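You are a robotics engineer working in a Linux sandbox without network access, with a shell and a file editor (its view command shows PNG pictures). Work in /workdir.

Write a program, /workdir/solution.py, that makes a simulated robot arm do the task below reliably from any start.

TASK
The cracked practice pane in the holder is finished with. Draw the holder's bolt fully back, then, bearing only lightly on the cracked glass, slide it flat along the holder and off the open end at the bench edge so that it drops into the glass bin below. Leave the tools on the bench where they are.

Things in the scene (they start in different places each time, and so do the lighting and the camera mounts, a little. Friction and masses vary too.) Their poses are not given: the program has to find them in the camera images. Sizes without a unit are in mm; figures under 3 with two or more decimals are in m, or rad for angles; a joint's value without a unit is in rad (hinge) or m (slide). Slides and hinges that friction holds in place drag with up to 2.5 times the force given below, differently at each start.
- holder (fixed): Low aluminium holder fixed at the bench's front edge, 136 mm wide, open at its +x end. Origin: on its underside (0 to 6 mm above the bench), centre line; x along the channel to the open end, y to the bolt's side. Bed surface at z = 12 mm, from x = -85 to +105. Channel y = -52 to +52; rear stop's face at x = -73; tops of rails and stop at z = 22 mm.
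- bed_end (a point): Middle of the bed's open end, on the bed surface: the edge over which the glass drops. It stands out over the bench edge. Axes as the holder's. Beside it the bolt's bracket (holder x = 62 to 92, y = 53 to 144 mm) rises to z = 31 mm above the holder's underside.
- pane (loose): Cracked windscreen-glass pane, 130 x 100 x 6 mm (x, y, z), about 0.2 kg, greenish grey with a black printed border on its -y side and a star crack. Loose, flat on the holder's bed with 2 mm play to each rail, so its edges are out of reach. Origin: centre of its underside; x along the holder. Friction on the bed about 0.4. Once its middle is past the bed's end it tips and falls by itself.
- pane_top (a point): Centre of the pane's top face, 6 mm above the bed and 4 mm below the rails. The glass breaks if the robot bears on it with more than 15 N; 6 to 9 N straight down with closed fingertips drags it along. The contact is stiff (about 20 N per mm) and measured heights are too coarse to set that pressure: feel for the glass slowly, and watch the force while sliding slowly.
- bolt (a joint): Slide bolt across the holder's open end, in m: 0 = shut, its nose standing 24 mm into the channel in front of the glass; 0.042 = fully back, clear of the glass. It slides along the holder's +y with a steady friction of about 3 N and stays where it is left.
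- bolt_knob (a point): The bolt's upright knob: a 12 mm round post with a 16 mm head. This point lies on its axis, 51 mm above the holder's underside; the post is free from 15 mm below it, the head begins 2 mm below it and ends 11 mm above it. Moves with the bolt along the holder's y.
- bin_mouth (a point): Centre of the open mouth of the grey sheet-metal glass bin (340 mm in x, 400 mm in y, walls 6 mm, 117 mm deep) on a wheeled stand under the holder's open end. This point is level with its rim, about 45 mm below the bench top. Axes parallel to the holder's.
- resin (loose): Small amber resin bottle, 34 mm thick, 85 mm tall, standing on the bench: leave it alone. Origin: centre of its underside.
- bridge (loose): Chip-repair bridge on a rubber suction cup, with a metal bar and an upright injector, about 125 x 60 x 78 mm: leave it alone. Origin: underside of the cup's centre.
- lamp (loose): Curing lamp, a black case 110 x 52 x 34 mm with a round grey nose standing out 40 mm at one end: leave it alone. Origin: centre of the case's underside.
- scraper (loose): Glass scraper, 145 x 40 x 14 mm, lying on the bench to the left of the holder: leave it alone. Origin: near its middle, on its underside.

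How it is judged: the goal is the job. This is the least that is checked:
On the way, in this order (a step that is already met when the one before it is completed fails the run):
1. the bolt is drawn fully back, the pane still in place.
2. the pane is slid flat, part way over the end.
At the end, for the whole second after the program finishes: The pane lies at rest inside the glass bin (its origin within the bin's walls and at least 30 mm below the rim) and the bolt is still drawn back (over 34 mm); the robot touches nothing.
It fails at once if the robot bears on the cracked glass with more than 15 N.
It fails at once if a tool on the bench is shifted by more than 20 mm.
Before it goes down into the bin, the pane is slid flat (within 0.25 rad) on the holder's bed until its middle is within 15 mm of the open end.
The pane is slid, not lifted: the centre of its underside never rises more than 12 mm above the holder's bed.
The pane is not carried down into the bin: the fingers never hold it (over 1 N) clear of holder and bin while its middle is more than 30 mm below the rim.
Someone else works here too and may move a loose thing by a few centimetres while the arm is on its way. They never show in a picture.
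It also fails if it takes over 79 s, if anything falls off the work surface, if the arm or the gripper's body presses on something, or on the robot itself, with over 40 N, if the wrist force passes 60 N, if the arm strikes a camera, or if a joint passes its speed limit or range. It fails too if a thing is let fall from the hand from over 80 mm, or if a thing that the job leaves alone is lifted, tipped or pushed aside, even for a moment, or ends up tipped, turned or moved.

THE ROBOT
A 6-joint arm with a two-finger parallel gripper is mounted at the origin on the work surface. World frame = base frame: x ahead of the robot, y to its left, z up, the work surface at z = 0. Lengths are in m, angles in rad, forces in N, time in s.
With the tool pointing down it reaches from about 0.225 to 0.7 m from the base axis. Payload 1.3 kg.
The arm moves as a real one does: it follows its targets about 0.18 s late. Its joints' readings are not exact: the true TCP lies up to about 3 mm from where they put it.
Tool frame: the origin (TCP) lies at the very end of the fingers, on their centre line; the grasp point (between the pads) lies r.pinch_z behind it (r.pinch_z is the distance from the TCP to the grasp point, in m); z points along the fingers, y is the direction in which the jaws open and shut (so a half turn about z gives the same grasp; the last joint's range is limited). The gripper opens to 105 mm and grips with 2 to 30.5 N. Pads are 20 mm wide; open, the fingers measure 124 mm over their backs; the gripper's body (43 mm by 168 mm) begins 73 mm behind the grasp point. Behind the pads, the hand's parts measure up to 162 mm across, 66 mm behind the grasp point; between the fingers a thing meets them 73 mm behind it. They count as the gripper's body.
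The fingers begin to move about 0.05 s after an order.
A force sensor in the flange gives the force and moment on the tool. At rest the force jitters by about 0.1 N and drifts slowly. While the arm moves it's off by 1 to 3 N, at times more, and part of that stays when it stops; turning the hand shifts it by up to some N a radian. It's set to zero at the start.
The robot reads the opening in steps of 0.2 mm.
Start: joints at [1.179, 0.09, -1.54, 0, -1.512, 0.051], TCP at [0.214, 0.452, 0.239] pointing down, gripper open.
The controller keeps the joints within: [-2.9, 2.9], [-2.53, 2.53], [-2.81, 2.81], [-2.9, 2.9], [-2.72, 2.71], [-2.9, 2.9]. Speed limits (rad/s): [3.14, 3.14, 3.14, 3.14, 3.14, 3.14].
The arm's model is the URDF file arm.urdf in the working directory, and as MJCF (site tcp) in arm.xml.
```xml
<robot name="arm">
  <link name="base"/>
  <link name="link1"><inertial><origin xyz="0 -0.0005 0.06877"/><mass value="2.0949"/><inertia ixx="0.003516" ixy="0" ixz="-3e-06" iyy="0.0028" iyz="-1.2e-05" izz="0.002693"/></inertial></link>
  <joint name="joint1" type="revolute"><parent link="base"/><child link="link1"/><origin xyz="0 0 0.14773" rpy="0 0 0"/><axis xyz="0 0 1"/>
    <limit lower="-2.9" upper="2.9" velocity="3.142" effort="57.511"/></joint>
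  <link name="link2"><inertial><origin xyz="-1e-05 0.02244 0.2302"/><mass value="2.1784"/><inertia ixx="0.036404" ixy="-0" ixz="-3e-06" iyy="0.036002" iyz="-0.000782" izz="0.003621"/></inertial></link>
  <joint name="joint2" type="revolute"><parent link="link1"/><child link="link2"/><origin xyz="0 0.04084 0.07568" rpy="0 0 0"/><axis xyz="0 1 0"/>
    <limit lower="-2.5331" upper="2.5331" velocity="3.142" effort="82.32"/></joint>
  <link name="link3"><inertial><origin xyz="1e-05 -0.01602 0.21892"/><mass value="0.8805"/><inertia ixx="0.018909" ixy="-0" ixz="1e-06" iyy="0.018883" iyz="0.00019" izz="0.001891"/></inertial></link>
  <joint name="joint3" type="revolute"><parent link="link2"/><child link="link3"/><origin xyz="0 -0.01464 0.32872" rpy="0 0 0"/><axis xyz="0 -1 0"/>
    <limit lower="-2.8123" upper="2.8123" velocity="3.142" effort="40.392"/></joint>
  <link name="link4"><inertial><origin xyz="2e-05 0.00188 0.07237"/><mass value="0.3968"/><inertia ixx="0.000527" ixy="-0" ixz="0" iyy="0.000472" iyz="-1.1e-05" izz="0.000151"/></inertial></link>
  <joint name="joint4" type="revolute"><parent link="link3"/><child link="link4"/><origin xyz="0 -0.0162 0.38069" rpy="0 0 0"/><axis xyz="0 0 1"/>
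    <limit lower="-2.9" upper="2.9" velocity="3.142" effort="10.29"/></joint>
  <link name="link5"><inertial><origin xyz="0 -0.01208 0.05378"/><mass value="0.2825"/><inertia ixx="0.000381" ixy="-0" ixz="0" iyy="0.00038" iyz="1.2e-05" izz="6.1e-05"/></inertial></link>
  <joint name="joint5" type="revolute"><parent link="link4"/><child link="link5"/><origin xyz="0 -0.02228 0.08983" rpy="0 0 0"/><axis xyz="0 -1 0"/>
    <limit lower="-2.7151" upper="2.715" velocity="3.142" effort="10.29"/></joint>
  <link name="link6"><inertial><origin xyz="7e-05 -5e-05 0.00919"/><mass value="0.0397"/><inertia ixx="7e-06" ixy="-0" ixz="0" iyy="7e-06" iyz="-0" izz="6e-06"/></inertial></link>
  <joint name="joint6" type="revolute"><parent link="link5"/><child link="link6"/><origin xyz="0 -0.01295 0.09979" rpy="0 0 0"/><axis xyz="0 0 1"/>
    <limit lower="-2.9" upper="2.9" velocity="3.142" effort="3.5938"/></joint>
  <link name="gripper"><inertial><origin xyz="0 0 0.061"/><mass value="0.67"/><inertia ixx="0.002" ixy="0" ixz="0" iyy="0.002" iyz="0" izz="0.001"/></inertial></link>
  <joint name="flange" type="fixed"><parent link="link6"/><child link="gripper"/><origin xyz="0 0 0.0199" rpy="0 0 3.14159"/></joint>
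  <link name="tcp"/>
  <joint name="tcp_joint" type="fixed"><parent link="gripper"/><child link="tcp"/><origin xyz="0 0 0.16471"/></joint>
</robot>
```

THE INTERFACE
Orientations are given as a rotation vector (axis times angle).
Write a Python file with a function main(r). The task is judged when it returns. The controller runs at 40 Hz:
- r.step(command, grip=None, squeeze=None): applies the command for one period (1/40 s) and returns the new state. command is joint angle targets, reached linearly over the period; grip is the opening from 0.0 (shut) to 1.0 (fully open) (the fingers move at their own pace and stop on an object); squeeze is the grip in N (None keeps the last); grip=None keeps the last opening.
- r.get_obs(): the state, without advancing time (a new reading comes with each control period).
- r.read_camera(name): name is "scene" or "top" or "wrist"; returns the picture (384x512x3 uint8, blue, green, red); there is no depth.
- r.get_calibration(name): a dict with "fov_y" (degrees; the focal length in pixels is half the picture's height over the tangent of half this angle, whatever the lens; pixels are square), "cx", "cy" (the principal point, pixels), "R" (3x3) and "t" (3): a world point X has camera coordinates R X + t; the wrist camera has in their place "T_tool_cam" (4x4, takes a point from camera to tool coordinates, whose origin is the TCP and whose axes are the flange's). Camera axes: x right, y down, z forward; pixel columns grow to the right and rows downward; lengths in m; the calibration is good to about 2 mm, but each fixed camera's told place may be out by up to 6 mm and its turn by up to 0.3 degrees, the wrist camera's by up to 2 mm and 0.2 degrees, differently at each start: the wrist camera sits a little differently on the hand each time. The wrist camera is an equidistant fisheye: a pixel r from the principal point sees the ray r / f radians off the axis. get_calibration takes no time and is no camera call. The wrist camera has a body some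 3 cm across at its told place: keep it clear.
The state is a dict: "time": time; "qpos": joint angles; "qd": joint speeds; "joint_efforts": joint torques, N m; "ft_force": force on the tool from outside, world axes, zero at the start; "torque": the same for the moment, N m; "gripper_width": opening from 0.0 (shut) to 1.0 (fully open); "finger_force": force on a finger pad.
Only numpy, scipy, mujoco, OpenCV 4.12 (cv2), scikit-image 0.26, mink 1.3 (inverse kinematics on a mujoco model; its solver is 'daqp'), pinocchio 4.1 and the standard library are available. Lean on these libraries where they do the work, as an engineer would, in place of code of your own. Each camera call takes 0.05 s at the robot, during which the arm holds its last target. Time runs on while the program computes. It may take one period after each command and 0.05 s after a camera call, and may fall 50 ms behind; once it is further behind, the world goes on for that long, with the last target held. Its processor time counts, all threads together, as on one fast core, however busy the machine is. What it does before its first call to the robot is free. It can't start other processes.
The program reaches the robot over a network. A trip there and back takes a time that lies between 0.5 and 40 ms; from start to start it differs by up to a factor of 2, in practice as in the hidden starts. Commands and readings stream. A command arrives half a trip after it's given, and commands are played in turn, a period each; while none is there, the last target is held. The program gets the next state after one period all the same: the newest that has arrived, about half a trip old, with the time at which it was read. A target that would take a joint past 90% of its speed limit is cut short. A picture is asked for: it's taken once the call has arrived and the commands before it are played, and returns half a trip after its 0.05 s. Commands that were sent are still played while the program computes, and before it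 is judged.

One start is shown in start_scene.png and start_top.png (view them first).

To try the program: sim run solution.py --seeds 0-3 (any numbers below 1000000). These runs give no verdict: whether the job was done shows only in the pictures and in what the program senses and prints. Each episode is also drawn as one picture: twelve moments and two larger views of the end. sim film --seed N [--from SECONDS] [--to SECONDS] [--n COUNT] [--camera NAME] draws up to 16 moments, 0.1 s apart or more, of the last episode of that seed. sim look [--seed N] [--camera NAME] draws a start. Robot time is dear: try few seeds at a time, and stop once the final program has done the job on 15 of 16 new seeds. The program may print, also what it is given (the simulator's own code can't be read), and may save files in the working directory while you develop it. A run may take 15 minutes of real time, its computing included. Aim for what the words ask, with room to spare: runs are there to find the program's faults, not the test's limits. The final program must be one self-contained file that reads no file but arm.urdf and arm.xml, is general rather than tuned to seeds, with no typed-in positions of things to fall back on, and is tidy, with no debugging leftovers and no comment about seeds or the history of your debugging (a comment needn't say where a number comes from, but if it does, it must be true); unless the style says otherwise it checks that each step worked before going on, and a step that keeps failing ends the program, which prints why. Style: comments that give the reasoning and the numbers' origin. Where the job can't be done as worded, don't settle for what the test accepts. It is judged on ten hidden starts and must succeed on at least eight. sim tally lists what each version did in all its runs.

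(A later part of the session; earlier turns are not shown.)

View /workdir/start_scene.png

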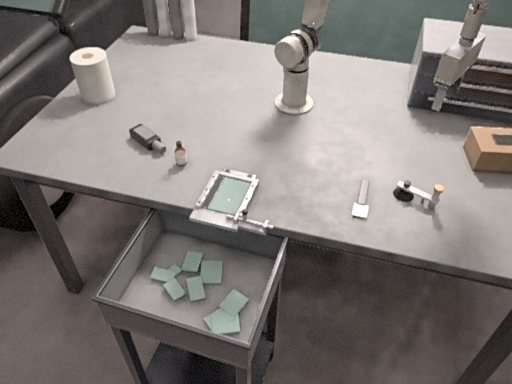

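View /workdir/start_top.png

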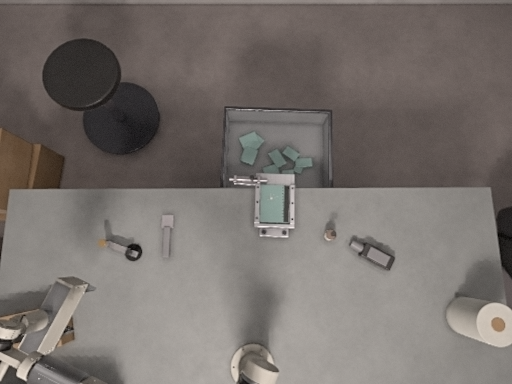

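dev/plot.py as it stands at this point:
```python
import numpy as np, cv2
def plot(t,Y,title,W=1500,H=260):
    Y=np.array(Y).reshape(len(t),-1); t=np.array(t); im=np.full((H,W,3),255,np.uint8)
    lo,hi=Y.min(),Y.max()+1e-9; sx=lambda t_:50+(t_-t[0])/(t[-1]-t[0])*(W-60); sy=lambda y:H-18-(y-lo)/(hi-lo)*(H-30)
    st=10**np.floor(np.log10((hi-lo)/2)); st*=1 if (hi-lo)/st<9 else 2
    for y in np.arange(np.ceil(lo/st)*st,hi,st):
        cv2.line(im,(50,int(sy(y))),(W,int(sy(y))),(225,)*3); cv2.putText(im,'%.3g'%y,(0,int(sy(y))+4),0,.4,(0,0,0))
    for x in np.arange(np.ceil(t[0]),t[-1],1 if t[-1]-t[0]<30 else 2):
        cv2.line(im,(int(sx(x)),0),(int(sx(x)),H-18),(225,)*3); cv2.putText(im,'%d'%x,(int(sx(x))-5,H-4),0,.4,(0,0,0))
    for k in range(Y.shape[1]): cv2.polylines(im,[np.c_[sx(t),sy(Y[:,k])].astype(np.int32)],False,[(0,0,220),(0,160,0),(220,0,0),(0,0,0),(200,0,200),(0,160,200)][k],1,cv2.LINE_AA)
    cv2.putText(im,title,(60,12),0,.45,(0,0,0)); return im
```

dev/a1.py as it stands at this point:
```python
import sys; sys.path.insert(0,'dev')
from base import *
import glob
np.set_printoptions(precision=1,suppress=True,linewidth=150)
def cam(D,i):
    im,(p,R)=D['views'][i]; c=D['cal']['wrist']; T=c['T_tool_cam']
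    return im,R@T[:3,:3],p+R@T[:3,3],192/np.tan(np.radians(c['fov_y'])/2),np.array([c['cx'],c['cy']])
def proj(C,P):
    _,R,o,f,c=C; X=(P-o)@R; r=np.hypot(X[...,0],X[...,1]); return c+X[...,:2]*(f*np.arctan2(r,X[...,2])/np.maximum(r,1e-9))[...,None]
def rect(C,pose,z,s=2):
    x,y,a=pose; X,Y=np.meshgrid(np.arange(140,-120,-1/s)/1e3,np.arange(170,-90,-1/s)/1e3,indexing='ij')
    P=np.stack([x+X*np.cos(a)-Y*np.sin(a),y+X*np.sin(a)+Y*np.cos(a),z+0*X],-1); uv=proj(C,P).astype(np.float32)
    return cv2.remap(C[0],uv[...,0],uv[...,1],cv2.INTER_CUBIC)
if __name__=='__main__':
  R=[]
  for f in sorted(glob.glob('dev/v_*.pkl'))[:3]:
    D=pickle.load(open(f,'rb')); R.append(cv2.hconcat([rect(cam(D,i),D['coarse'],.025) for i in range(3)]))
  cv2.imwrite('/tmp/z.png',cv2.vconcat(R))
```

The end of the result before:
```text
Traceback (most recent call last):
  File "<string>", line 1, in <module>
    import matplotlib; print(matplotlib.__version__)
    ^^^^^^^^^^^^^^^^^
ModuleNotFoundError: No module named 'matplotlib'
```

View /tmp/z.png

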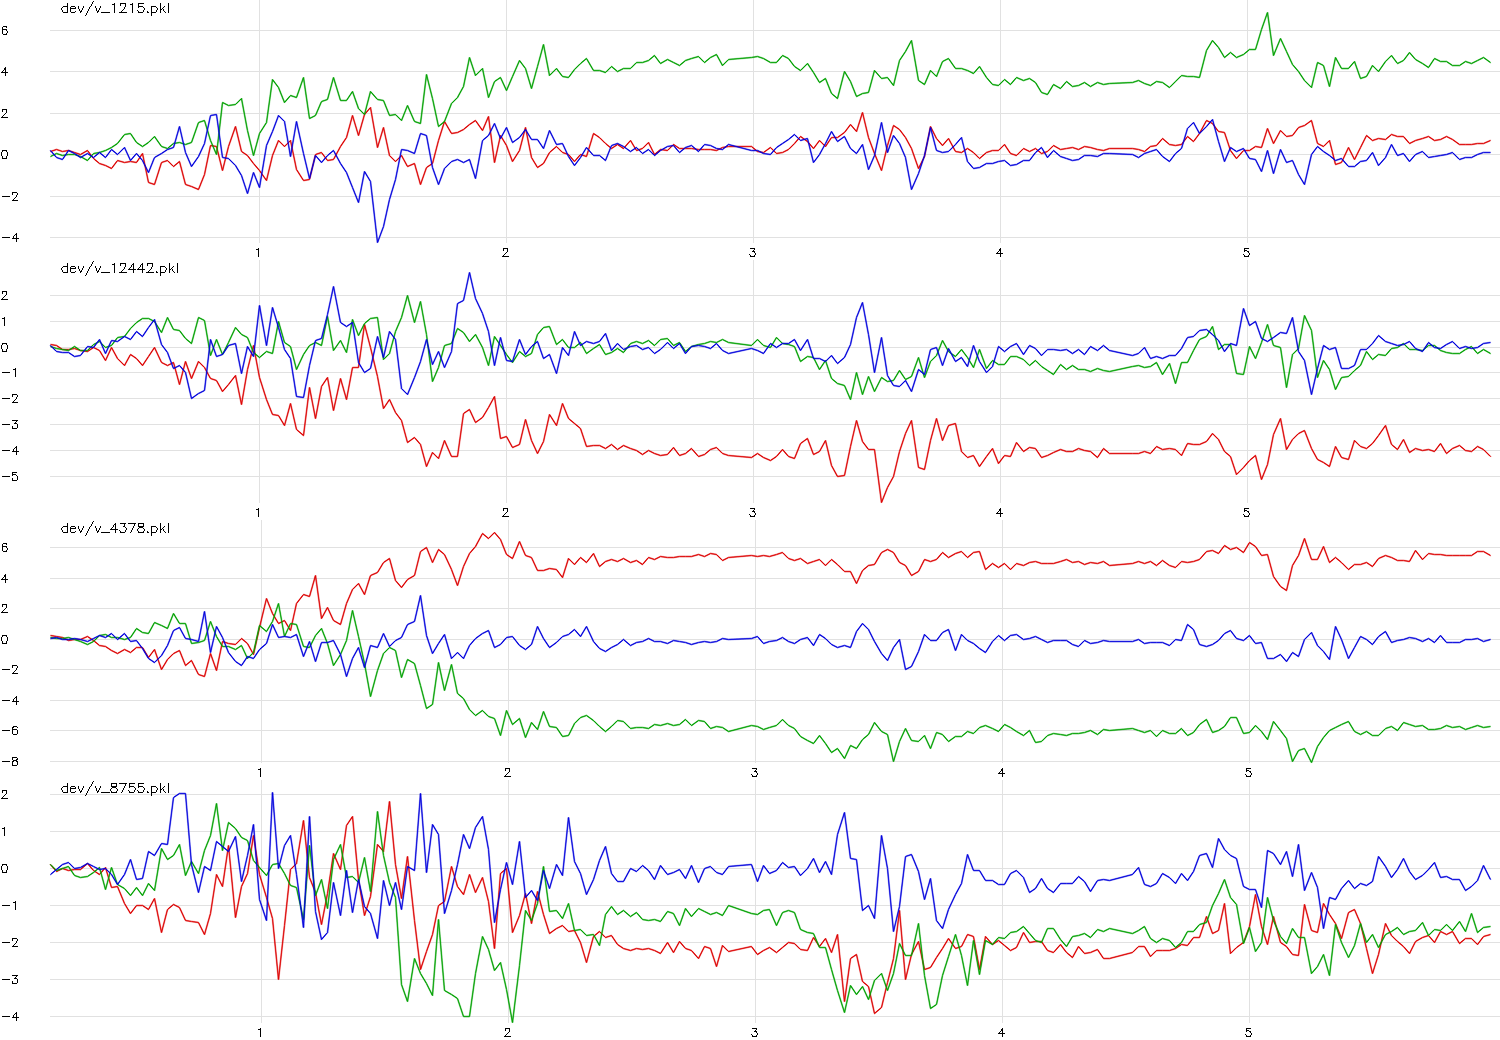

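```bash
cd /workdir; cat > solution.py <<'E'
"""Draw the holder's bolt back, then slide the cracked pane off the bed into the bin.

The top camera finds the pane roughly. The wrist camera then fixes the holder's pose from the six
screws on its rails and finds the bolt's knob. The bolt's end stop and the glass are found by
touch, and each step is checked in a picture before the next one begins.

Positions are in mm in the holder's frame (x to the open end, y to the bolt's side, z up from its
underside) unless they are called world positions, which are in m.
"""
import cv2
import mujoco
import numpy as np
from scipy.optimize import least_squares
from scipy.spatial.transform import Rotation

DT = 1 / 40
TIME_LIMIT = 79.0

# Sizes from the task description.
BED_END_X = 105.0
REAR_STOP_X = -73.0
RAIL_TOP_Z = 22.0
GLASS_TOP_Z = 18.0
PANE_LENGTH = 130.0
KNOB_TOP_Z = 62.0
KNOB_RADIUS = 8.0
BRACKET_X = (62.0, 92.0)
BRACKET_Y = (53.0, 144.0)
BOLT_TRAVEL = 42.0
BIN_FLOOR_Z = -165.0        # rim 45 below the bench, 117 deep, holder about 3 above the bench
JAW_SPAN = 105.0
CONTACT_STIFFNESS = 20.0    # N/mm, fingertips on glass

# The holder's and the pane's looks, measured in rectified wrist pictures.
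SCREWS = np.array([[x, y, RAIL_TOP_Z] for x in (-55.0, 0.0, 52.0) for y in (-60.0, 60.0)])
SCREW_RADIUS = 3.5
GREEN_WIDTH = 80.0          # the pane without its black border ...
GREEN_CENTRE_Y = 10.0       # ... is centred this far to the bolt's side

# Places for the fingertips while looking. The camera sits 66 mm ahead of them and 143 mm higher.
PANE_LOOKOUT = (0.0, 0.0, 150.0)        # whole holder seen between the open fingers
KNOB_LOOKOUT = (20.0, 105.0, 120.0)     # camera almost straight above the knob
BIN_LOOKOUT = (150.0, 0.0, 150.0)

# Fingertips 11 mm above the bracket; the pads then cover the knob's head (z = 49 to 62).
KNOB_GRIP_Z = 42.0
KNOB_SQUEEZE = 20.0         # N, well above the bolt's greatest drag of 7.5 N

# The fingertips press behind the pane's middle and stop while still wholly over the bed (pads are
# 20 mm wide). They thus keep the pane flat until its middle is some 20 mm past the end, and it
# tips only when they lift.
PRESS_BEHIND = 40.0
SLIDE_END_X = BED_END_X - 17.0
PRESS_FORCES = (7.5, 8.5, 9.0)  # N, per attempt: the middle of the advised 6 to 9 N, then firmer
SLIDE_SPEED = 10.0              # mm/s
MAX_SLIP = 12.0                 # mm; with more, the pane's middle might not clear the end


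class StepFailed(Exception):
    """A step could not be done; the message says why."""


# --------------------------------------------------------------------------------- geometry

class Frame:
    """A level frame: world origin in m, yaw in rad, local coordinates in mm."""

    def __init__(self, origin, yaw):
        self.origin, self.yaw = np.array(origin, float), yaw
        c, s = np.cos(yaw), np.sin(yaw)
        self.R = np.array([[c, -s, 0], [s, c, 0], [0, 0, 1]])

    def to_world(self, local):
        return self.origin + np.asarray(local, float) @ self.R.T / 1000

    def to_local(self, world):
        return (world - self.origin) @ self.R * 1000

    def tool_down(self):
        """Tool orientation with the fingers down, the camera towards +x and the jaws along y."""
        return self.R @ np.diag([1.0, -1.0, -1.0])


class View:
    """A picture together with the world pose and lens of the camera that took it."""

    def __init__(self, image, calibration, tool_pose=None):
        self.image = image
        self.focal = image.shape[0] / 2 / np.tan(np.radians(calibration["fov_y"]) / 2)
        self.centre = np.array([calibration["cx"], calibration["cy"]])
        self.fisheye = tool_pose is not None
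        if self.fisheye:
            (position, rotation), mount = tool_pose, np.asarray(calibration["T_tool_cam"])
            self.R, self.origin = rotation @ mount[:3, :3], position + rotation @ mount[:3, 3]
        else:
            self.R = np.asarray(calibration["R"]).T
            self.origin = -self.R @ np.asarray(calibration["t"])

    def project(self, world):
        cam = (world - self.origin) @ self.R
        if self.fisheye:
            radius = np.maximum(np.hypot(cam[..., 0], cam[..., 1]), 1e-9)
            scale = np.arctan2(radius, cam[..., 2]) / radius
        else:
            scale = 1 / cam[..., 2]
        return self.centre + self.focal * cam[..., :2] * scale[..., None]

    def rectify(self, frame, xs, ys, z):
        """The picture resampled on the frame's plane at height z; rows follow xs, columns ys."""
        grid = np.stack(np.broadcast_arrays(xs[:, None], ys[None, :], z), axis=-1)
        pixels = self.project(frame.to_world(grid)).astype(np.float32)
        return cv2.remap(self.image, pixels, None, cv2.INTER_LINEAR,
                         borderMode=cv2.BORDER_REPLICATE).astype(np.float32)


# ----------------------------------------------------------------------------------- vision

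def greenness(image):
    """Green over red, relative to brightness: near 0 for metal and bench, 0.1 for the glass."""
    green, red = image[..., 1], image[..., 2]
    return (green - red) / (green + red + 10)


def log_grey(image):
    """Differences of this are brightness ratios, which the lighting's strength leaves alone."""
    return np.log(image.mean(axis=2) + 10)


def dark_disc_score(image, radius, rim):
    """How much darker a disc is than the ring round it (sizes in pixels).

    The ring is judged in eight sectors and the darkest count most, so that dark edges and corners
    score low.
    """
    grey = log_grey(image)
    reach = int(np.ceil(radius + rim))
    row, col = np.mgrid[-reach:reach + 1, -reach:reach + 1]
    distance = np.hypot(row, col)
    sector = np.round(np.arctan2(row, col) / (np.pi / 4)) % 8
    ring = (distance > radius + 0.5) & (distance <= radius + rim)

    def mean_over(mask):
        return cv2.filter2D(grey, -1, (mask / mask.sum()).astype(np.float32))

    sectors = np.sort([mean_over(ring & (sector == k)) for k in range(8)], axis=0)
    return (sectors[:3].mean(axis=0) + sectors.mean(axis=0)) / 2 - mean_over(distance < radius)


def peak(score):
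    """Row and column of the highest score (centroid of the peak's top), and that score."""
    row, col = np.unravel_index(np.argmax(score), score.shape)
    rows, cols = np.indices(score.shape)
    weight = np.clip(score - score[row, col] + 0.25 * abs(score[row, col]) + 1e-9, 0, None)
    weight[np.hypot(rows - row, cols - col) > 4] = 0
    return np.average(rows, weights=weight), np.average(cols, weights=weight), score[row, col]


def rough_holder_frames(top_view, count=2):
    """The likeliest holder poses in the top picture, best first.

    A solid green rectangle of the pane's size with nothing green round it is searched for over
    the arm's reach; the shards in the bin have the same colour but not that shape. The open end
    is at the bench's front edge, so it points away from the robot.
    """
    cell, holder_z = 4.0, 0.003
    xs, ys = np.arange(200.0, 800.0, cell), np.arange(-500.0, 500.0, cell)
    bench = Frame((0, 0, holder_z), 0.0)
    green = greenness(top_view.rectify(bench, xs, ys, GLASS_TOP_Z))
    dx, dy = np.mgrid[-25:26, -25:26] * cell
    yaws, scores = np.linspace(-0.6, 0.6, 31), []
    for yaw in yaws:
        along, across = dx * np.cos(yaw) + dy * np.sin(yaw), dy * np.cos(yaw) - dx * np.sin(yaw)
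        outside_by = np.maximum(abs(along) - PANE_LENGTH / 2, abs(across) - GREEN_WIDTH / 2)
        inside, around = outside_by < 0, (outside_by >= 0) & (outside_by < 16)
        kernel = inside / inside.sum() - around / around.sum()
        scores.append(cv2.filter2D(green, -1, kernel.astype(np.float32)))
    scores, frames = np.array(scores), []
    scores[:, np.hypot(xs[:, None], ys) > 680] = -1
    for _ in range(count):
        k, row, col = np.unravel_index(np.argmax(scores), scores.shape)
        green_part = Frame(bench.to_world((xs[row], ys[col], 0)), yaws[k])
        frames.append(Frame(green_part.to_world((0, -GREEN_CENTRE_Y, 0)), yaws[k]))
        scores[:, np.hypot(xs[:, None] - xs[row], ys - ys[col]) < 80] = -1
    return frames


def find_screws(view, guess):
    """The rail screws seen near where `guess` puts them, as (holder point, pixel) pairs."""
    half, play = 110, 25
    axis = np.arange(-half, half + 1.0)
    score = dark_disc_score(view.rectify(guess, axis, axis, RAIL_TOP_Z), SCREW_RADIUS, 3.0)

    # Place the pattern as a whole first. Capping the score makes it a vote among the screws, and
    # widening the peaks allows for the small error in scale that the unknown height brings.
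    votes = cv2.blur(cv2.dilate(np.clip(score, 0, 0.4), np.ones((3, 3))), (3, 3))
    best_total, spots = -1.0, None
    for yaw in np.linspace(-0.2, 0.2, 27):
        turned = Rotation.from_euler("z", yaw).apply(SCREWS)[:, :2]
        cells = np.round(turned).astype(int) + half
        total = sum(votes[r - play:r + play + 1, c - play:c + play + 1] for r, c in cells)
        if total.max() > best_total:
            best_total = total.max()
            spots = cells + np.unravel_index(np.argmax(total), total.shape) - play

    found = []
    for screw, (r, c) in zip(SCREWS, spots):
        row, col, darkness = peak(score[r - 4:r + 5, c - 4:c + 5])
        if darkness > 0.15:
            seen = (r - 4 + row - half, c - 4 + col - half, RAIL_TOP_Z)
            found.append((screw, view.project(guess.to_world(seen))))
    return found


def fit_holder(view, guess):
    """The holder's frame fitted to its screws, or None if they do not bear it out."""
    found = find_screws(view, guess)
    if len(found) < 5:
        return None
    points, pixels = map(np.array, zip(*found))

    def misfit(pose):
        return (view.project(Frame(pose[:3], pose[3]).to_world(points)) - pixels).ravel()

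    fit = least_squares(misfit, [*guess.origin, guess.yaw], loss="soft_l1", f_scale=0.5)
    # The underside is 0 to 6 mm above the bench; arm and camera may add 5 mm of error.
    if np.sqrt(np.mean(fit.fun ** 2)) > 1.0 or not -0.006 < fit.x[2] < 0.012:
        return None
    return Frame(fit.x[:3], fit.x[3])


def find_knob(view, holder):
    """The x and y of the knob's black head over the bolt's bracket, or None."""
    cell, margin = 0.5, 15.0
    xs = np.arange(BRACKET_X[0] - margin, BRACKET_X[1] + margin, cell)
    ys = np.arange(BRACKET_Y[0] - margin, BRACKET_Y[1] + margin, cell)
    image = view.rectify(holder, xs, ys, KNOB_TOP_Z)
    score = dark_disc_score(image, KNOB_RADIUS / cell, 2.5 / cell)
    # The whole head lies over the bracket.
    edge = int((margin + KNOB_RADIUS) / cell)
    row, col, darkness = peak(score[edge:-edge, edge:-edge])
    if darkness < 0.15:
        return None
    return np.array([xs[edge] + row * cell, ys[edge] + col * cell])


def find_pane(view, holder):
    """The x of the pane's middle, from where green begins on the bed; None if the bed is bare."""
    xs = np.arange(REAR_STOP_X - 10, BED_END_X - 4)
    ys = GREEN_CENTRE_Y + np.arange(-25.0, 26.0)
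    profile = np.median(greenness(view.rectify(holder, xs, ys, GLASS_TOP_Z)), axis=1)
    # The first samples lie on the rear stop and give the bare metal's colour in this light.
    profile -= np.median(profile[:8])
    glass = profile > max(0.04, np.percentile(profile, 90) / 2)
    long_runs = np.flatnonzero(np.convolve(glass, np.ones(15), "valid") == 15)
    return xs[long_runs[0]] + PANE_LENGTH / 2 if len(long_runs) else None


class SlipGauge:
    """Measures how far the pane lags behind the fingertips, by the crack and print ahead of them."""

    AHEAD = np.arange(15.0, 100.0)
    ACROSS = np.arange(-40.0, 41.0)
    PATTERN = slice(25, 80), slice(4, -4)   # leaves room for 25 mm of lag and 4 mm sideways

    def __init__(self, holder, view, tip):
        self.holder = holder
        self.pattern = self._detail(view, tip)[self.PATTERN]

    def _detail(self, view, tip):
        grey = log_grey(view.rectify(self.holder, tip[0] + self.AHEAD, tip[1] + self.ACROSS, tip[2]))
        # Band-pass: drops pixel noise as well as shadows and glare.
        return cv2.GaussianBlur(grey, (0, 0), 1) - cv2.GaussianBlur(grey, (0, 0), 4)

    def lag(self, view, tip):
        """The lag in mm, or None if the pattern is not recognised."""
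        match = cv2.matchTemplate(self._detail(view, tip), self.pattern, cv2.TM_CCOEFF_NORMED)
        _, quality, _, (_, row) = cv2.minMaxLoc(match)
        return self.PATTERN[0].start - row if quality > 0.5 else None


def new_glass_in_bin(before, after, holder):
    """Area (mm^2) of the bin's floor that is green in `after` and was not in `before`."""
    cell = 2.0
    xs, ys = BED_END_X + np.arange(-80.0, 260.0, cell), np.arange(-190.0, 190.0, cell)
    old, new = (greenness(cv2.blur(view.rectify(holder, xs, ys, BIN_FLOOR_Z), (3, 3)))
                for view in (before, after))
    gained = cv2.morphologyEx((new - old > 0.04).astype(np.uint8), cv2.MORPH_OPEN, np.ones((3, 3)))
    return gained.sum() * cell ** 2


# -------------------------------------------------------------------------------------- arm

class Arm:
    """Moves the downward-pointing tool in a level frame, and reads the sensors in that frame."""

    def __init__(self, robot):
        self.model = mujoco.MjModel.from_xml_path("arm.xml")
        self.data = mujoco.MjData(self.model)
        self.robot = robot
        self.obs = robot.get_obs()
        self.command = np.array(self.obs["qpos"], float)
        self.force_zero = np.zeros(3)
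        self.frame = Frame((0, 0, 0), 0.0)

    def _tool_pose(self, joints):
        self.data.qpos[:] = joints
        mujoco.mj_kinematics(self.model, self.data)
        tcp = self.data.site("tcp")
        return tcp.xpos.copy(), tcp.xmat.reshape(3, 3).copy()

    def _joints_for(self, point):
        """Newton's method, started from the last command so that the arm keeps its posture."""
        position, rotation = self.frame.to_world(point), self.frame.tool_down()
        joints, jacobian = self.command.copy(), np.zeros((6, 6))
        for _ in range(50):
            at, turned = self._tool_pose(joints)
            error = np.r_[position - at, Rotation.from_matrix(rotation @ turned.T).as_rotvec()]
            if abs(error).max() < 1e-7:
                return joints
            mujoco.mj_comPos(self.model, self.data)
            mujoco.mj_jacSite(self.model, self.data, jacobian[:3], jacobian[3:], 0)
            change = np.linalg.lstsq(jacobian, error, rcond=None)[0]
            joints = np.clip(joints + change * min(1, 0.3 / abs(change).max()),
                             *self.model.jnt_range.T)
        raise StepFailed(f"the arm cannot reach {position.round(3)}")

    @property
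    def target(self):
        return self.frame.to_local(self._tool_pose(self.command)[0])

    @property
    def tip(self):
        return self.frame.to_local(self._tool_pose(self.obs["qpos"])[0])

    @property
    def force(self):
        return (self.obs["ft_force"] - self.force_zero) @ self.frame.R

    @property
    def opening(self):
        return self.obs["gripper_width"] * JAW_SPAN

    @property
    def time_left(self):
        return TIME_LIMIT - self.obs["time"]

    def step(self, point=None):
        if point is not None:
            self.command = self._joints_for(point)
        self.obs = self.robot.step(self.command)

    def wait(self, seconds):
        for _ in range(round(seconds / DT)):
            self.step()

    def set_jaws(self, opening, squeeze=None):
        self.obs = self.robot.step(self.command, grip=opening / JAW_SPAN, squeeze=squeeze)

    @staticmethod
    def _ease(seconds):
        """Minimum-jerk progress from 0 to 1, one value per control period."""
        u = np.linspace(0, 1, int(np.ceil(seconds / DT)) + 1)[1:]
        return u ** 3 * (10 - 15 * u + 6 * u ** 2)

    def swing_to(self, point):
        """A long move high above the bench, in joint space, peaking at a third of the speed limit."""
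        start, end = self.command, self._joints_for(point)
        for share in self._ease(max(1.0, 1.8 * abs(end - start).max())):
            self.command = start + share * (end - start)
            self.step()

    def move_to(self, point, speed=130.0, max_force=np.inf):
        """A straight move at a mean speed in mm/s."""
        start, end = self.target, np.array(point, float)
        for share in self._ease(max(0.5, np.linalg.norm(end - start) / speed)):
            self.step(start + share * (end - start))
            if np.linalg.norm(self.force) > max_force:
                raise StepFailed("the hand ran into something")

    def rise_to(self, z, speed=130.0):
        self.move_to((*self.target[:2], z), speed)

    def zero_force(self):
        """Moving leaves an offset in the force sensor, so zero it at rest before each contact."""
        self.wait(0.4)
        readings = []
        for _ in range(10):
            self.step()
            readings.append(self.obs["ft_force"])
        self.force_zero = np.mean(readings, axis=0)

    def look(self, settle=0.5):
        """A wrist picture, once the arm (0.18 s behind its target) has come to rest."""
        self.wait(settle)
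        image = self.robot.read_camera("wrist")
        self.obs = self.robot.get_obs()
        return View(image, self.robot.get_calibration("wrist"), self._tool_pose(self.obs["qpos"]))


# ---------------------------------------------------------------------------------- the job

def locate_holder(arm):
    """Set the arm's frame to the holder's."""
    top_view = View(arm.robot.read_camera("top"), arm.robot.get_calibration("top"))
    for guess in rough_holder_frames(top_view):
        arm.frame = guess
        # A view from a little further on moves any glare off the screws.
        for shift in (0.0, 25.0):
            arm.swing_to(np.add(PANE_LOOKOUT, (shift, 0, 0)))
            holder = fit_holder(arm.look(), guess)
            if holder is not None:
                arm.frame = holder
                print(f"holder at {holder.origin.round(4)} m, yaw {holder.yaw:.3f} rad")
                return
    raise StepFailed("the holder was not found")


def locate_knob(arm):
    for shift in (0.0, -25.0, 25.0):
        arm.move_to(np.add(KNOB_LOOKOUT, (shift, 0, 0)))
        knob = find_knob(arm.look(), arm.frame)
        if knob is not None:
            return knob
    raise StepFailed("the bolt's knob was not found")


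def pull_to_stop(arm, stop_y):
    """Pull the gripped knob along +y until the end stop, expected at `stop_y`, is felt.

    The stop shows as a rise of 5 N over the drag measured on the way. The last millimetres are
    taken slowly, since the arm runs on for about 0.25 s after the rise is seen.
    """
    point, drags = arm.target, []
    while point[1] < stop_y + 8:
        far = point[1] < stop_y - 4
        point[1] += (20.0 if far else 3.0) * DT
        arm.step(point)
        drags.append(-arm.force[1])
        if np.linalg.norm(arm.force) > 25:
            return False
        if not far and len(drags) > 10 and np.mean(drags[-3:]) > np.median(drags) + 5:
            print(f"bolt: drag {np.median(drags):.1f} N, stop felt at y = {arm.tip[1]:.1f} mm")
            return True
    return False


def draw_bolt(arm):
    arm.set_jaws(45.0)
    knob = locate_knob(arm)
    shut_y = knob[1]
    for _ in range(3):
        # Aim 2 mm to the open side: the jaws then centre the knob by drawing the bolt, where the
        # opposite error would force it against its shut stop.
        x, y = knob[0], knob[1] + 2
        arm.move_to((x, y, KNOB_TOP_Z + 15))
        arm.zero_force()
        arm.move_to((x, y, KNOB_GRIP_Z), speed=45.0, max_force=12.0)
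        arm.set_jaws(0.0, KNOB_SQUEEZE)
        arm.wait(0.8)
        if abs(arm.opening - 2 * KNOB_RADIUS) < 5:
            pull_to_stop(arm, shut_y + BOLT_TRAVEL)
        arm.set_jaws(36.0)
        arm.wait(0.5)
        arm.rise_to(KNOB_TOP_Z + 25)
        knob = locate_knob(arm)
        drawn = knob[1] - shut_y
        print(f"bolt seen drawn by {drawn:.1f} mm")
        if drawn > BOLT_TRAVEL - 2.5:
            return
    raise StepFailed("the bolt would not come fully back")


def feel_for_glass(arm, expected_z):
    """Lower the fingertips until they touch.

    At 1 mm/s, the 0.25 s by which the arm runs on adds at most 5 N to the 1.5 N that stops it.
    """
    point, readings = arm.target, [0.0]
    while point[2] > expected_z - 5:
        point[2] -= 1.0 * DT
        arm.step(point)
        readings.append(arm.force[2])
        if np.mean(readings[-2:]) > 1.5:
            return arm.tip[2]
    raise StepFailed("no glass was felt where it was seen")


def press_and_advance(arm, point, press, speed):
    """One period of force control: `point` moves along x, and in z so as to hold `press`.

    Integral control at 1.6 /s is well damped with 0.25 s of delay. Above 11 N the hand stops
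    advancing and backs off faster, to stay well clear of the 15 N that break the glass.
    """
    force = arm.force[2]
    excess = max(0.0, force - 11.0)
    point[2] += (1.6 * (force - press) + 6.0 * excess) / CONTACT_STIFFNESS * DT
    if not excess:
        point[0] += speed * DT
    arm.step(point)
    return force


def slide_pane(arm, press):
    """From touching the glass, drag it towards the open end; give up early if the tips slip."""
    point, forces = arm.target, []
    for _ in range(round(1.2 / DT)):
        press_and_advance(arm, point, press, 0.0)
    gauge = SlipGauge(arm.frame, arm.look(settle=0), arm.tip)
    speed, checked_x, lag = 0.0, point[0], 0
    while point[0] < SLIDE_END_X:
        if arm.time_left < 4:
            raise StepFailed("time ran out while sliding the pane")
        # Speed up over a second: the drag, which bends the arm, then builds up slowly.
        speed = min(SLIDE_SPEED, speed + SLIDE_SPEED * DT)
        forces.append(press_and_advance(arm, point, press, speed))
        if point[0] > checked_x + MAX_SLIP:
            checked_x = point[0]
            lag = gauge.lag(arm.look(settle=0), arm.tip)
            if lag is None or lag > MAX_SLIP:
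                break
    for _ in range(round(0.4 / DT)):
        forces.append(press_and_advance(arm, point, press, 0.0))
    print(f"slid to x = {point[0]:.0f} mm at {min(forces):.1f} to {max(forces):.1f} N, "
          f"slip {lag} mm")


def locate_pane(arm):
    arm.set_jaws(JAW_SPAN)
    arm.move_to(PANE_LOOKOUT)
    return find_pane(arm.look(), arm.frame)


def push_pane_off(arm):
    # The first descent allows 5 mm for the error in the measured height, later ones know better.
    glass_z, clearance = GLASS_TOP_Z, 5.0
    pane_x = locate_pane(arm)
    if pane_x is None:
        raise StepFailed("no pane is seen in the holder")
    for press in PRESS_FORCES:
        if arm.time_left < 16:
            raise StepFailed("too little time is left to slide the pane")
        print(f"pane's middle at x = {pane_x:.0f} mm")
        arm.set_jaws(0.0, KNOB_SQUEEZE)
        x = min(pane_x - PRESS_BEHIND, SLIDE_END_X - 10)
        arm.move_to((x, 0, glass_z + 20))
        arm.move_to((x, 0, glass_z + clearance), speed=20.0)
        arm.zero_force()
        glass_z, clearance = feel_for_glass(arm, glass_z), 2.5
        print(f"glass felt at z = {glass_z:.1f} mm")
        slide_pane(arm, press)
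        # Straight up and briskly, out of the way of the pane's rising tail.
        arm.rise_to(100.0)
        pane_x = locate_pane(arm)
        if pane_x is None:
            return
    raise StepFailed("the pane is still on the bed")


def look_into_bin(arm):
    arm.move_to(BIN_LOOKOUT, speed=160.0)
    return arm.look()


def do_job(arm):
    locate_holder(arm)
    draw_bolt(arm)
    arm.set_jaws(JAW_SPAN)
    bin_before = look_into_bin(arm)
    push_pane_off(arm)
    gained = new_glass_in_bin(bin_before, look_into_bin(arm), arm.frame)
    # The pane may lie on shards or partly under the bed, so only a part of it need show as new.
    if gained < 0.1 * PANE_LENGTH * GREEN_WIDTH:
        raise StepFailed("the pane has left the holder but is not seen in the bin")
    print(f"done: the pane is in the bin ({gained / 100:.0f} cm^2 of new glass seen there)")


def main(r):
    cv2.setNumThreads(1)
    arm = Arm(r)
    try:
        do_job(arm)
    except StepFailed as failure:
        print(f"stopped: {failure}")
        # Leave with the hand clear of everything.
        arm.rise_to(max(arm.target[2], 100.0))
E
cat > dev/t1.py <<'E'
import sys; sys.path.insert(0,'.')
from solution import *
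import glob,pickle,time
np.set_printoptions(precision=1,suppress=True,linewidth=150)
for f in sorted(glob.glob('dev/v_*.pkl')):
    D=pickle.load(open(f,'rb')); t=time.time()
    G=rough_holder_frames(View(D['top'],D['cal']['top'])); print(f,[(g.origin*1e3,round(g.yaw,3)) for g in G],time.time()-t)
    V=[View(im,D['cal']['wrist'],tp) for im,tp in D['views']]
    for v in V:
        t=time.time();h=fit_holder(v,G[0]); t=time.time()-t
        if h is None: print('none'); continue
        fs=find_screws(v,h); res=np.array([v.project(h.to_world(p))-u for p,u in fs])
        print(h.origin*1e3,round(h.yaw,4),len(fs),res.ravel(),find_knob(v,h),find_pane(v,h),round(t,3))
E
python dev/t1.py
```

```text
dev/v_1215.pkl [(array([518. ,   2.2,   3. ]), np.float64(-0.2)), (array([669.6, -56.3,   3. ]), np.float64(0.6))] 0.17554426193237305
[530.2   4.1   5. ] -0.1696 6 [ 0.   0.1  0.1  0.  -0.1 -0.  -0.  -0.  -0.1 -0.1 -0.  -0. ] [76.4 80.6] -4.0 0.051
[529.7   4.3   4.5] -0.1697 6 [ 0.1  0.2  0.1 -0.  -0.   0.2  0.  -0.1 -0.1 -0.  -0.2  0. ] [78.3 83.2] 58.0 0.047
[530.2   3.9   5.1] -0.1694 6 [ 0.1  0.2  0.1  0.1 -0.1  0.1  0.1 -0.  -0.2 -0.3  0.1 -0. ] [76.5 79.8] 9.0 0.043
dev/v_12442.pkl [(array([506. , 114.2,   3. ]), np.float64(0.2)), (array([659.4, 115.1,   3. ]), np.float64(-0.48))] 0.1419239044189453
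[515.5 110.8   1.7] 0.1763 6 [ 0.1 -0.  -0.2 -0.1  0.1 -0.1 -0.1 -0.1 -0.  -0.   0.1  0. ] [76.1 82.2] -7.0 0.042
[514.7 110.9   1. ] 0.1771 6 [ 0.1  0.1 -0.1 -0.1  0.  -0.1 -0.1 -0.  -0.2 -0.1  0.   0.1] [78.  84.6] 38.0 0.039
[515.5 110.7   1.9] 0.1755 6 [-0.   0.1 -0.   0.1 -0.  -0.1 -0.3 -0.   0.1 -0.1  0.  -0.1] [75.9 81.3] -8.0 0.043
dev/v_4378.pkl [(array([518. , -53.8,   3. ]), np.float64(-0.2)), (array([ 666.4, -100.3,    3. ]), np.float64(-0.6))] 0.1464238166809082
[519.5 -54.2   1.3] -0.1965 6 [-0.   0.  -0.1 -0.1 -0.  -0.   0.   0.  -0.  -0.   0.2  0.2] [76.8 80.2] -4.0 0.043
[518.9 -53.9   0.6] -0.1963 6 [ 0.2  0.2 -0.1 -0.2  0.2  0.1 -0.  -0.2 -0.1  0.1 -0.1  0. ] [78.4 82.3] 53.0 0.04
[519.4 -54.3   1.3] -0.1957 6 [ 0.1  0.1 -0.1 -0.1 -0.1 -0.1 -0.1 -0.1 -0.2  0.   0.2  0.2] [76.5 79.2] 1.0 0.044
dev/v_8755.pkl [(array([528.4, -98. ,   3. ]), np.float64(0.04)), (array([ 665.6, -168.3,    3. ]), np.float64(0.6))] 0.15586256980895996
[529.7 -98.5   3.3] 0.0375 6 [-0.  -0.  -0.2 -0.   0.  -0.1  0.1 -0.1 -0.  -0.   0.1 -0. ] [76.4 82.1] -5.0 0.041
[528.9 -98.1   3. ] 0.0377 6 [ 0.2  0.1  0.   0.   0.1 -0.1  0.  -0.1 -0.3 -0.1  0.1 -0. ] [77.4 84.4] 55.0 0.04
[529.3 -98.5   3.2] 0.0374 6 [-0.   0.1 -0.1  0.2  0.  -0.1  0.1 -0.1 -0.2  0.2  0.1  0.1] [76.1 81.4] 21.0 0.045
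```

```bash
cd /workdir; sed -i 's/far = point\[1\] < stop_y - 4/far = point[1] < stop_y - 6/' solution.py
cat > dev/wrap.py <<'E'

_main=main
def main(r):
    import pickle
    L=[];V=[]
    class P:
        def __getattr__(s,n): return getattr(r,n)
        def step(s,c,**k):
            o=r.step(c,**k); L.append((np.array(c),o)); return o
    _look=Arm.look; A=[]
    def look(s,settle=0.5):
        v=_look(s,settle); V.append((s.obs['time'],dict(v.__dict__),s.tip,(s.frame.origin,s.frame.yaw))); A[:]=[s]; return v
    Arm.look=look
    _fk=find_knob
    def fk(v,h):
        k=_fk(v,h); print('  knob',k); return k
    globals()['find_knob']=fk
    try: _main(P())
    finally:
        o=A[0].frame; n='dev/log_%d.pkl'%abs(o.origin[1]*1e5); print(n)
        pickle.dump(dict(L=L,V=V,frame=(o.origin,o.yaw)),open(n,'wb'))
E
cat > dev/show.py <<'E'
import sys; sys.path[:0]=['dev','.']
from plot import *; from solution import *; import pickle
D=pickle.load(open(sys.argv[1],'rb')); F=Frame(*D['frame'])
m=mujoco.MjModel.from_xml_path('arm.xml'); d=mujoco.MjData(m)
def fk(q): d.qpos[:]=q; mujoco.mj_kinematics(m,d); return F.to_local(d.site_xpos[0])
t0,t1=map(float,sys.argv[2:4]) if len(sys.argv)>2 else (3,99)
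L=[l for l in D['L'] if t0<l[1]['time']<t1]; t=[o['time'] for _,o in L]
C=np.array([fk(c) for c,_ in L]); P=np.array([fk(o['qpos']) for _,o in L])
zm=P[:,2].min()
cv2.imwrite('/tmp/z.png',cv2.vconcat([plot(t,P,'tip'),plot(t,[o['ft_force']@F.R for _,o in L],'force',H=400),plot(t,np.clip(np.c_[C[:,2],P[:,2]],0,zm+3),'z cmd, z'),plot(t,[[o['gripper_width']*105,o['finger_force']] for _,o in L],'grip',H=160)]))
I=[cv2.putText(v[1]['image'].copy(),'%.1f'%v[0],(5,375),0,.7,(0,255,255)) for v in D['V']]
while len(I)%4: I.append(I[0]*0)
cv2.imwrite('/tmp/v.png',cv2.vconcat([cv2.hconcat(I[i:i+4]) for i in range(0,len(I),4)]))
E
cat solution.py dev/wrap.py > dev/run.py; sim run dev/run.py --seeds 0
```

```text
seed 0: ran (30.79 s, 0.07 s of it while the program computed)
  peaks (forces smoothed over 0.04 s; joint_speed as a share of its limit): {'wrist_N': 16.14, 'joint_speed': 0.33}
  printed:
    holder at [ 0.5196 -0.0543  0.0014] m, yaw -0.197 rad
      knob [77.13351886 82.50697494]
    bolt: drag 6.7 N, stop felt at y = 122.4 mm
      knob [ 77.05690115 121.29483018]
    bolt seen drawn by 38.8 mm
    bolt: drag 4.9 N, stop felt at y = 122.3 mm
      knob [ 77.08466056 121.29961342]
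    bolt seen drawn by 38.8 mm
    bolt: drag 4.7 N, stop felt at y = 122.3 mm
      knob [ 77.10257417 121.34619652]
    bolt seen drawn by 38.8 mm
    stopped: the bolt would not come fully back
    dev/log_5431.pkl
seed 0 drawn, picture: /workdir/pics/film_6_0.png
1 run
```

```bash
cd /workdir; python dev/show.py dev/log_5431.pkl 3 22
```

View /tmp/z.png

View /tmp/v.png

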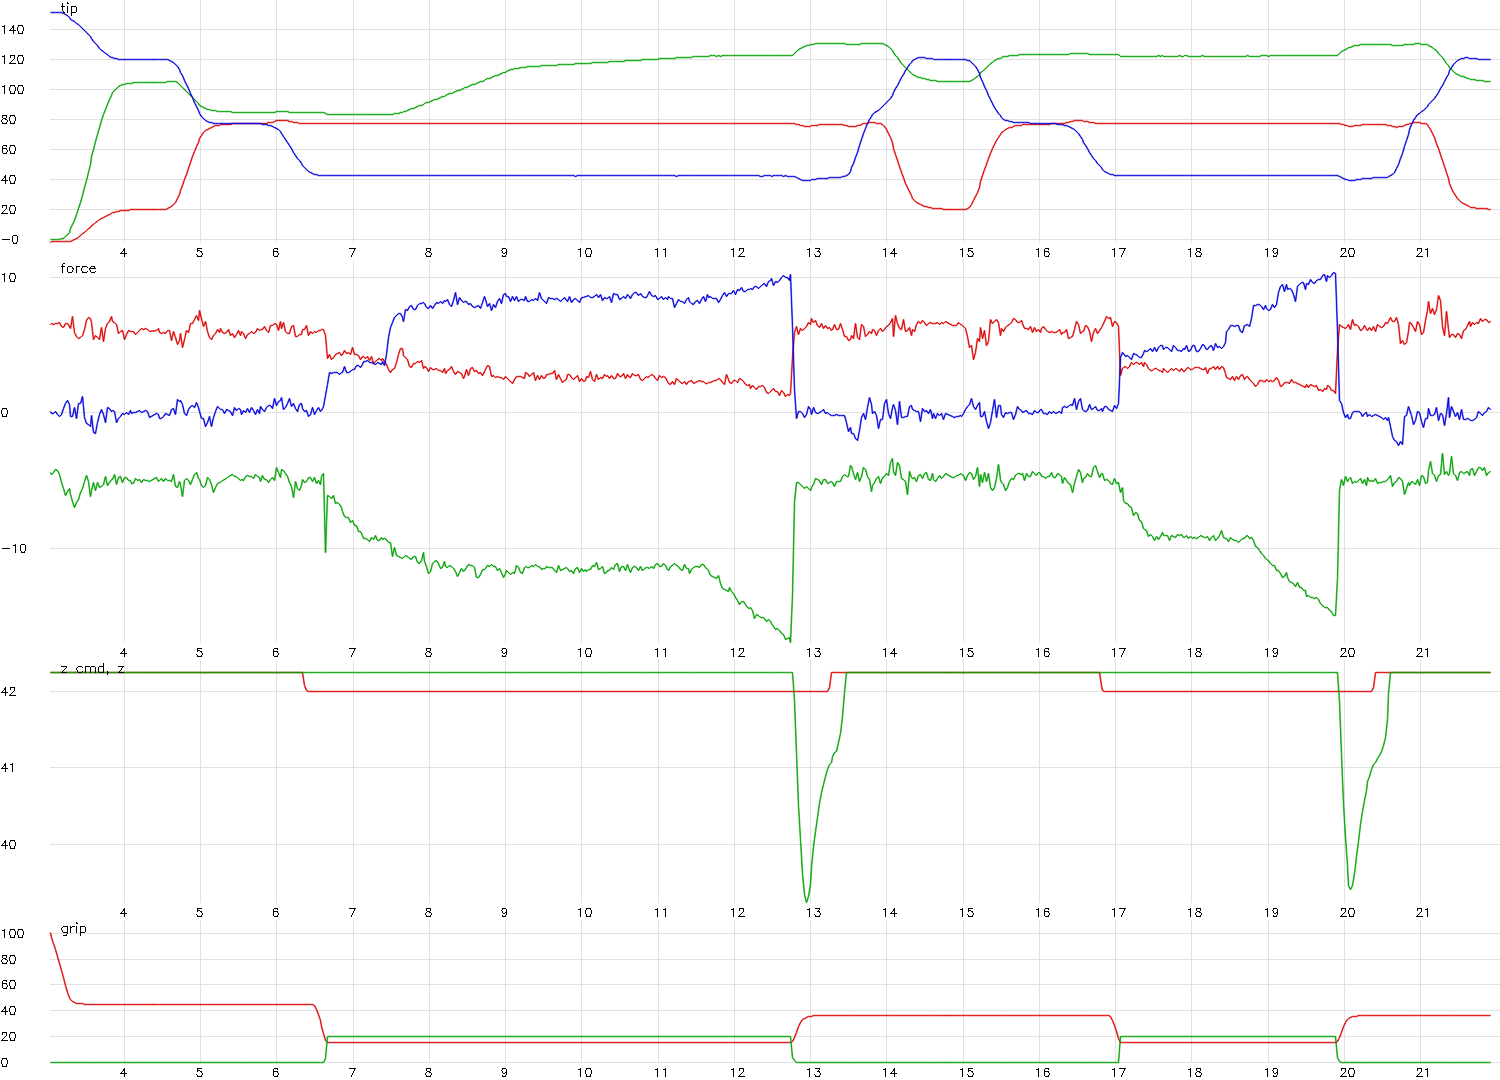

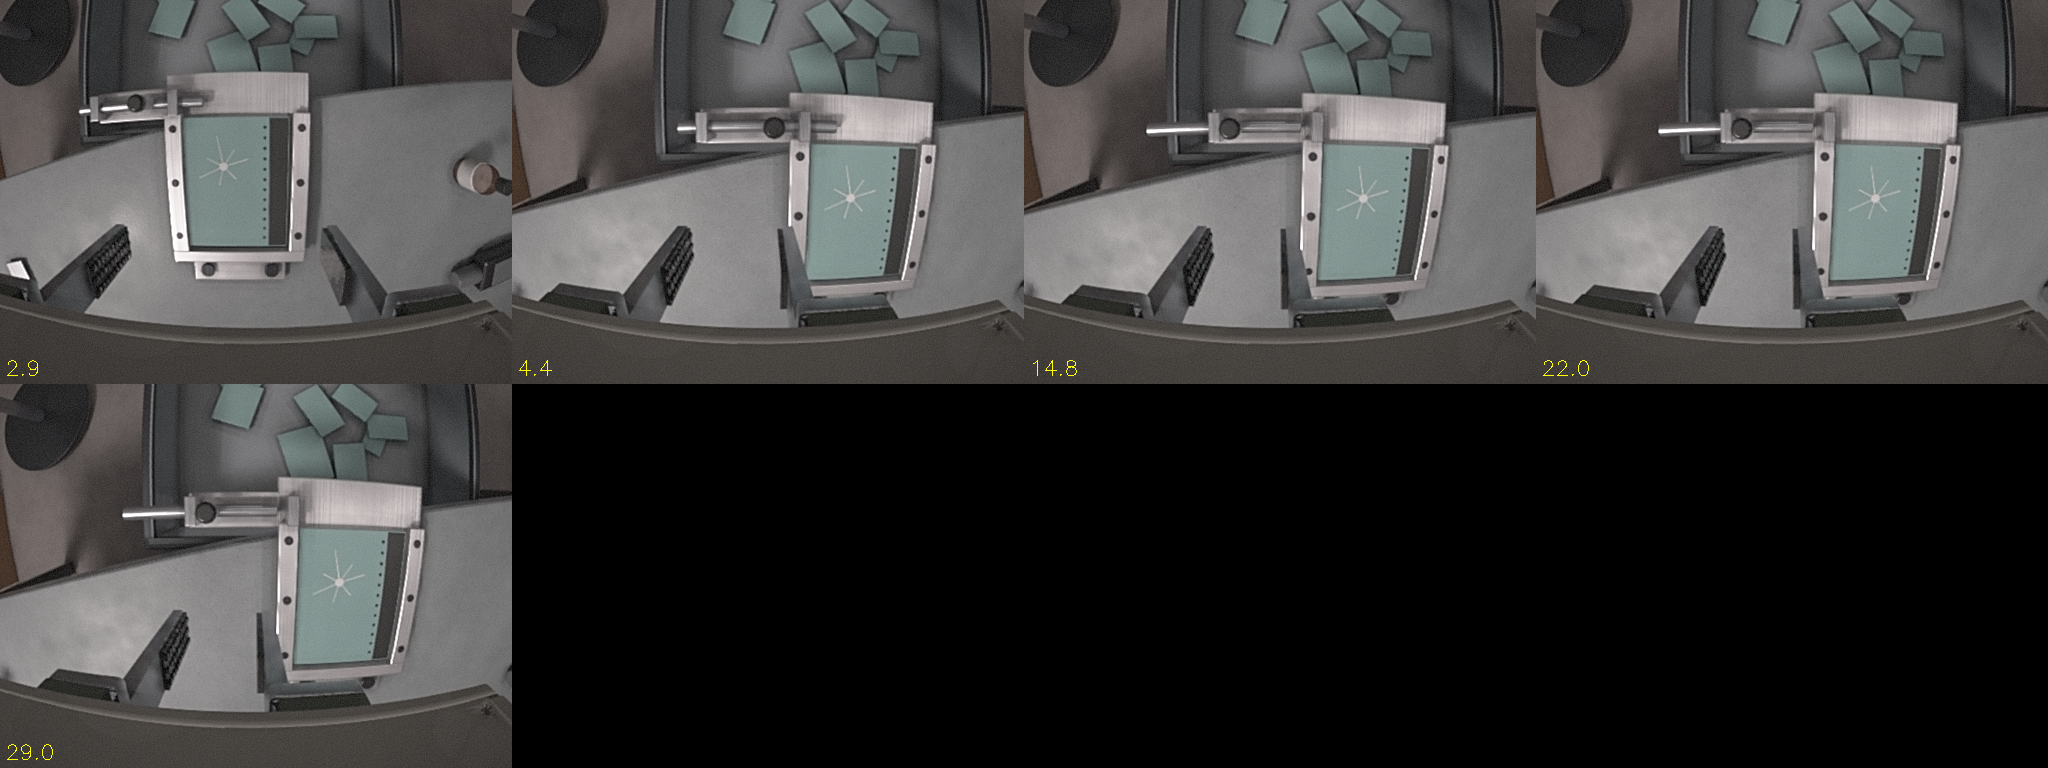

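```bash
cd /workdir; python - <<'E'
s=open('solution.py').read()
def rep(a,b):
    global s
    assert s.count(a)==1,a; s=s.replace(a,b)
rep("KNOB_TOP_Z = 62.0\n","KNOB_TOP_Z = 62.0\nKNOB_HEAD_Z = 55.5          # middle of the head, and so of its outline from any side\n")
rep("BOLT_TRAVEL = 42.0\n","")
rep("SCREW_RADIUS = 3.5\n","SCREW_RADIUS = 3.5\nKNOB_BACK_Y = 122.0         # the knob's axis with the bolt against its end stop\n")
rep("image = view.rectify(holder, xs, ys, KNOB_TOP_Z)","image = view.rectify(holder, xs, ys, KNOB_HEAD_Z)")
a=s.index("def pull_to_stop"); b=s.index("def feel_for_glass")
s=s[:a]+'''def pull_to_stop(arm):
    """Pull the gripped knob along +y until the end stop is felt, then ease the pull off.

    The stop shows as a rise of 4 N over the drag on the way. The arm gives sideways (about
    1.5 N/mm in trials), so the target runs well ahead and progress is read from the joints.
    """
    point, drags = arm.target, []
    while point[1] < KNOB_BACK_Y + 20 and np.linalg.norm(arm.force) < 30:
        far = arm.tip[1] < KNOB_BACK_Y - 8
        point[1] += (20.0 if far else 6.0) * DT
        arm.step(point)
        drags.append(-arm.force[1])
        if not far and len(drags) > 10 and np.mean(drags[-3:]) > np.median(drags) + 4:
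            print(f"bolt: drag {np.median(drags):.1f} N, stop felt at y = {arm.tip[1]:.1f} mm")
            break
    # Let go under load, the hand would spring forward. A millimetre of lead keeps the bolt home.
    point[1] = arm.tip[1] + 1
    arm.move_to(point)
    arm.wait(0.2)


def draw_bolt(arm):
    arm.set_jaws(45.0)
    knob = locate_knob(arm)
    for _ in range(3):
        # Aim 2 mm to the open side: the jaws then centre the knob by drawing the bolt, where the
        # opposite error would force it against its shut stop.
        x, y = knob[0], knob[1] + 2
        arm.move_to((x, y, KNOB_TOP_Z + 15))
        arm.zero_force()
        arm.move_to((x, y, KNOB_GRIP_Z), speed=45.0, max_force=12.0)
        arm.set_jaws(0.0, KNOB_SQUEEZE)
        arm.wait(0.6)
        if abs(arm.opening - 2 * KNOB_RADIUS) < 5:
            pull_to_stop(arm)
        arm.set_jaws(45.0)
        arm.wait(0.4)
        arm.rise_to(KNOB_TOP_Z + 25)
        knob = locate_knob(arm)
        print(f"knob seen at y = {knob[1]:.1f} mm")
        if knob[1] > KNOB_BACK_Y - 2:
            return
    raise StepFailed("the bolt would not come fully back")


'''+s[b:]
open('solution.py','w').write(s)
E
cat solution.py dev/wrap.py > dev/run.py; sim run dev/run.py --seeds 0
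```

```text
seed 0: ran (45.28 s, 0.07 s of it while the program computed)
  peaks (forces smoothed over 0.04 s; joint_speed as a share of its limit): {'wrist_N': 15.96, 'joint_speed': 0.35}
  printed:
    holder at [ 0.5196 -0.0543  0.0014] m, yaw -0.197 rad
      knob [76.70040383 82.37216946]
    bolt: drag 6.6 N, stop felt at y = 122.4 mm
      knob [ 76.62143137 122.48164632]
    knob seen at y = 122.5 mm
    pane's middle at x = -3 mm
    glass felt at z = 18.4 mm
    slid to x = 88 mm at 5.4 to 13.7 N, slip 0 mm
    done: the pane is in the bin (79 cm^2 of new glass seen there)
    dev/log_5431.pkl
seed 0 drawn, picture: /workdir/pics/film_7_0.png
1 run
```

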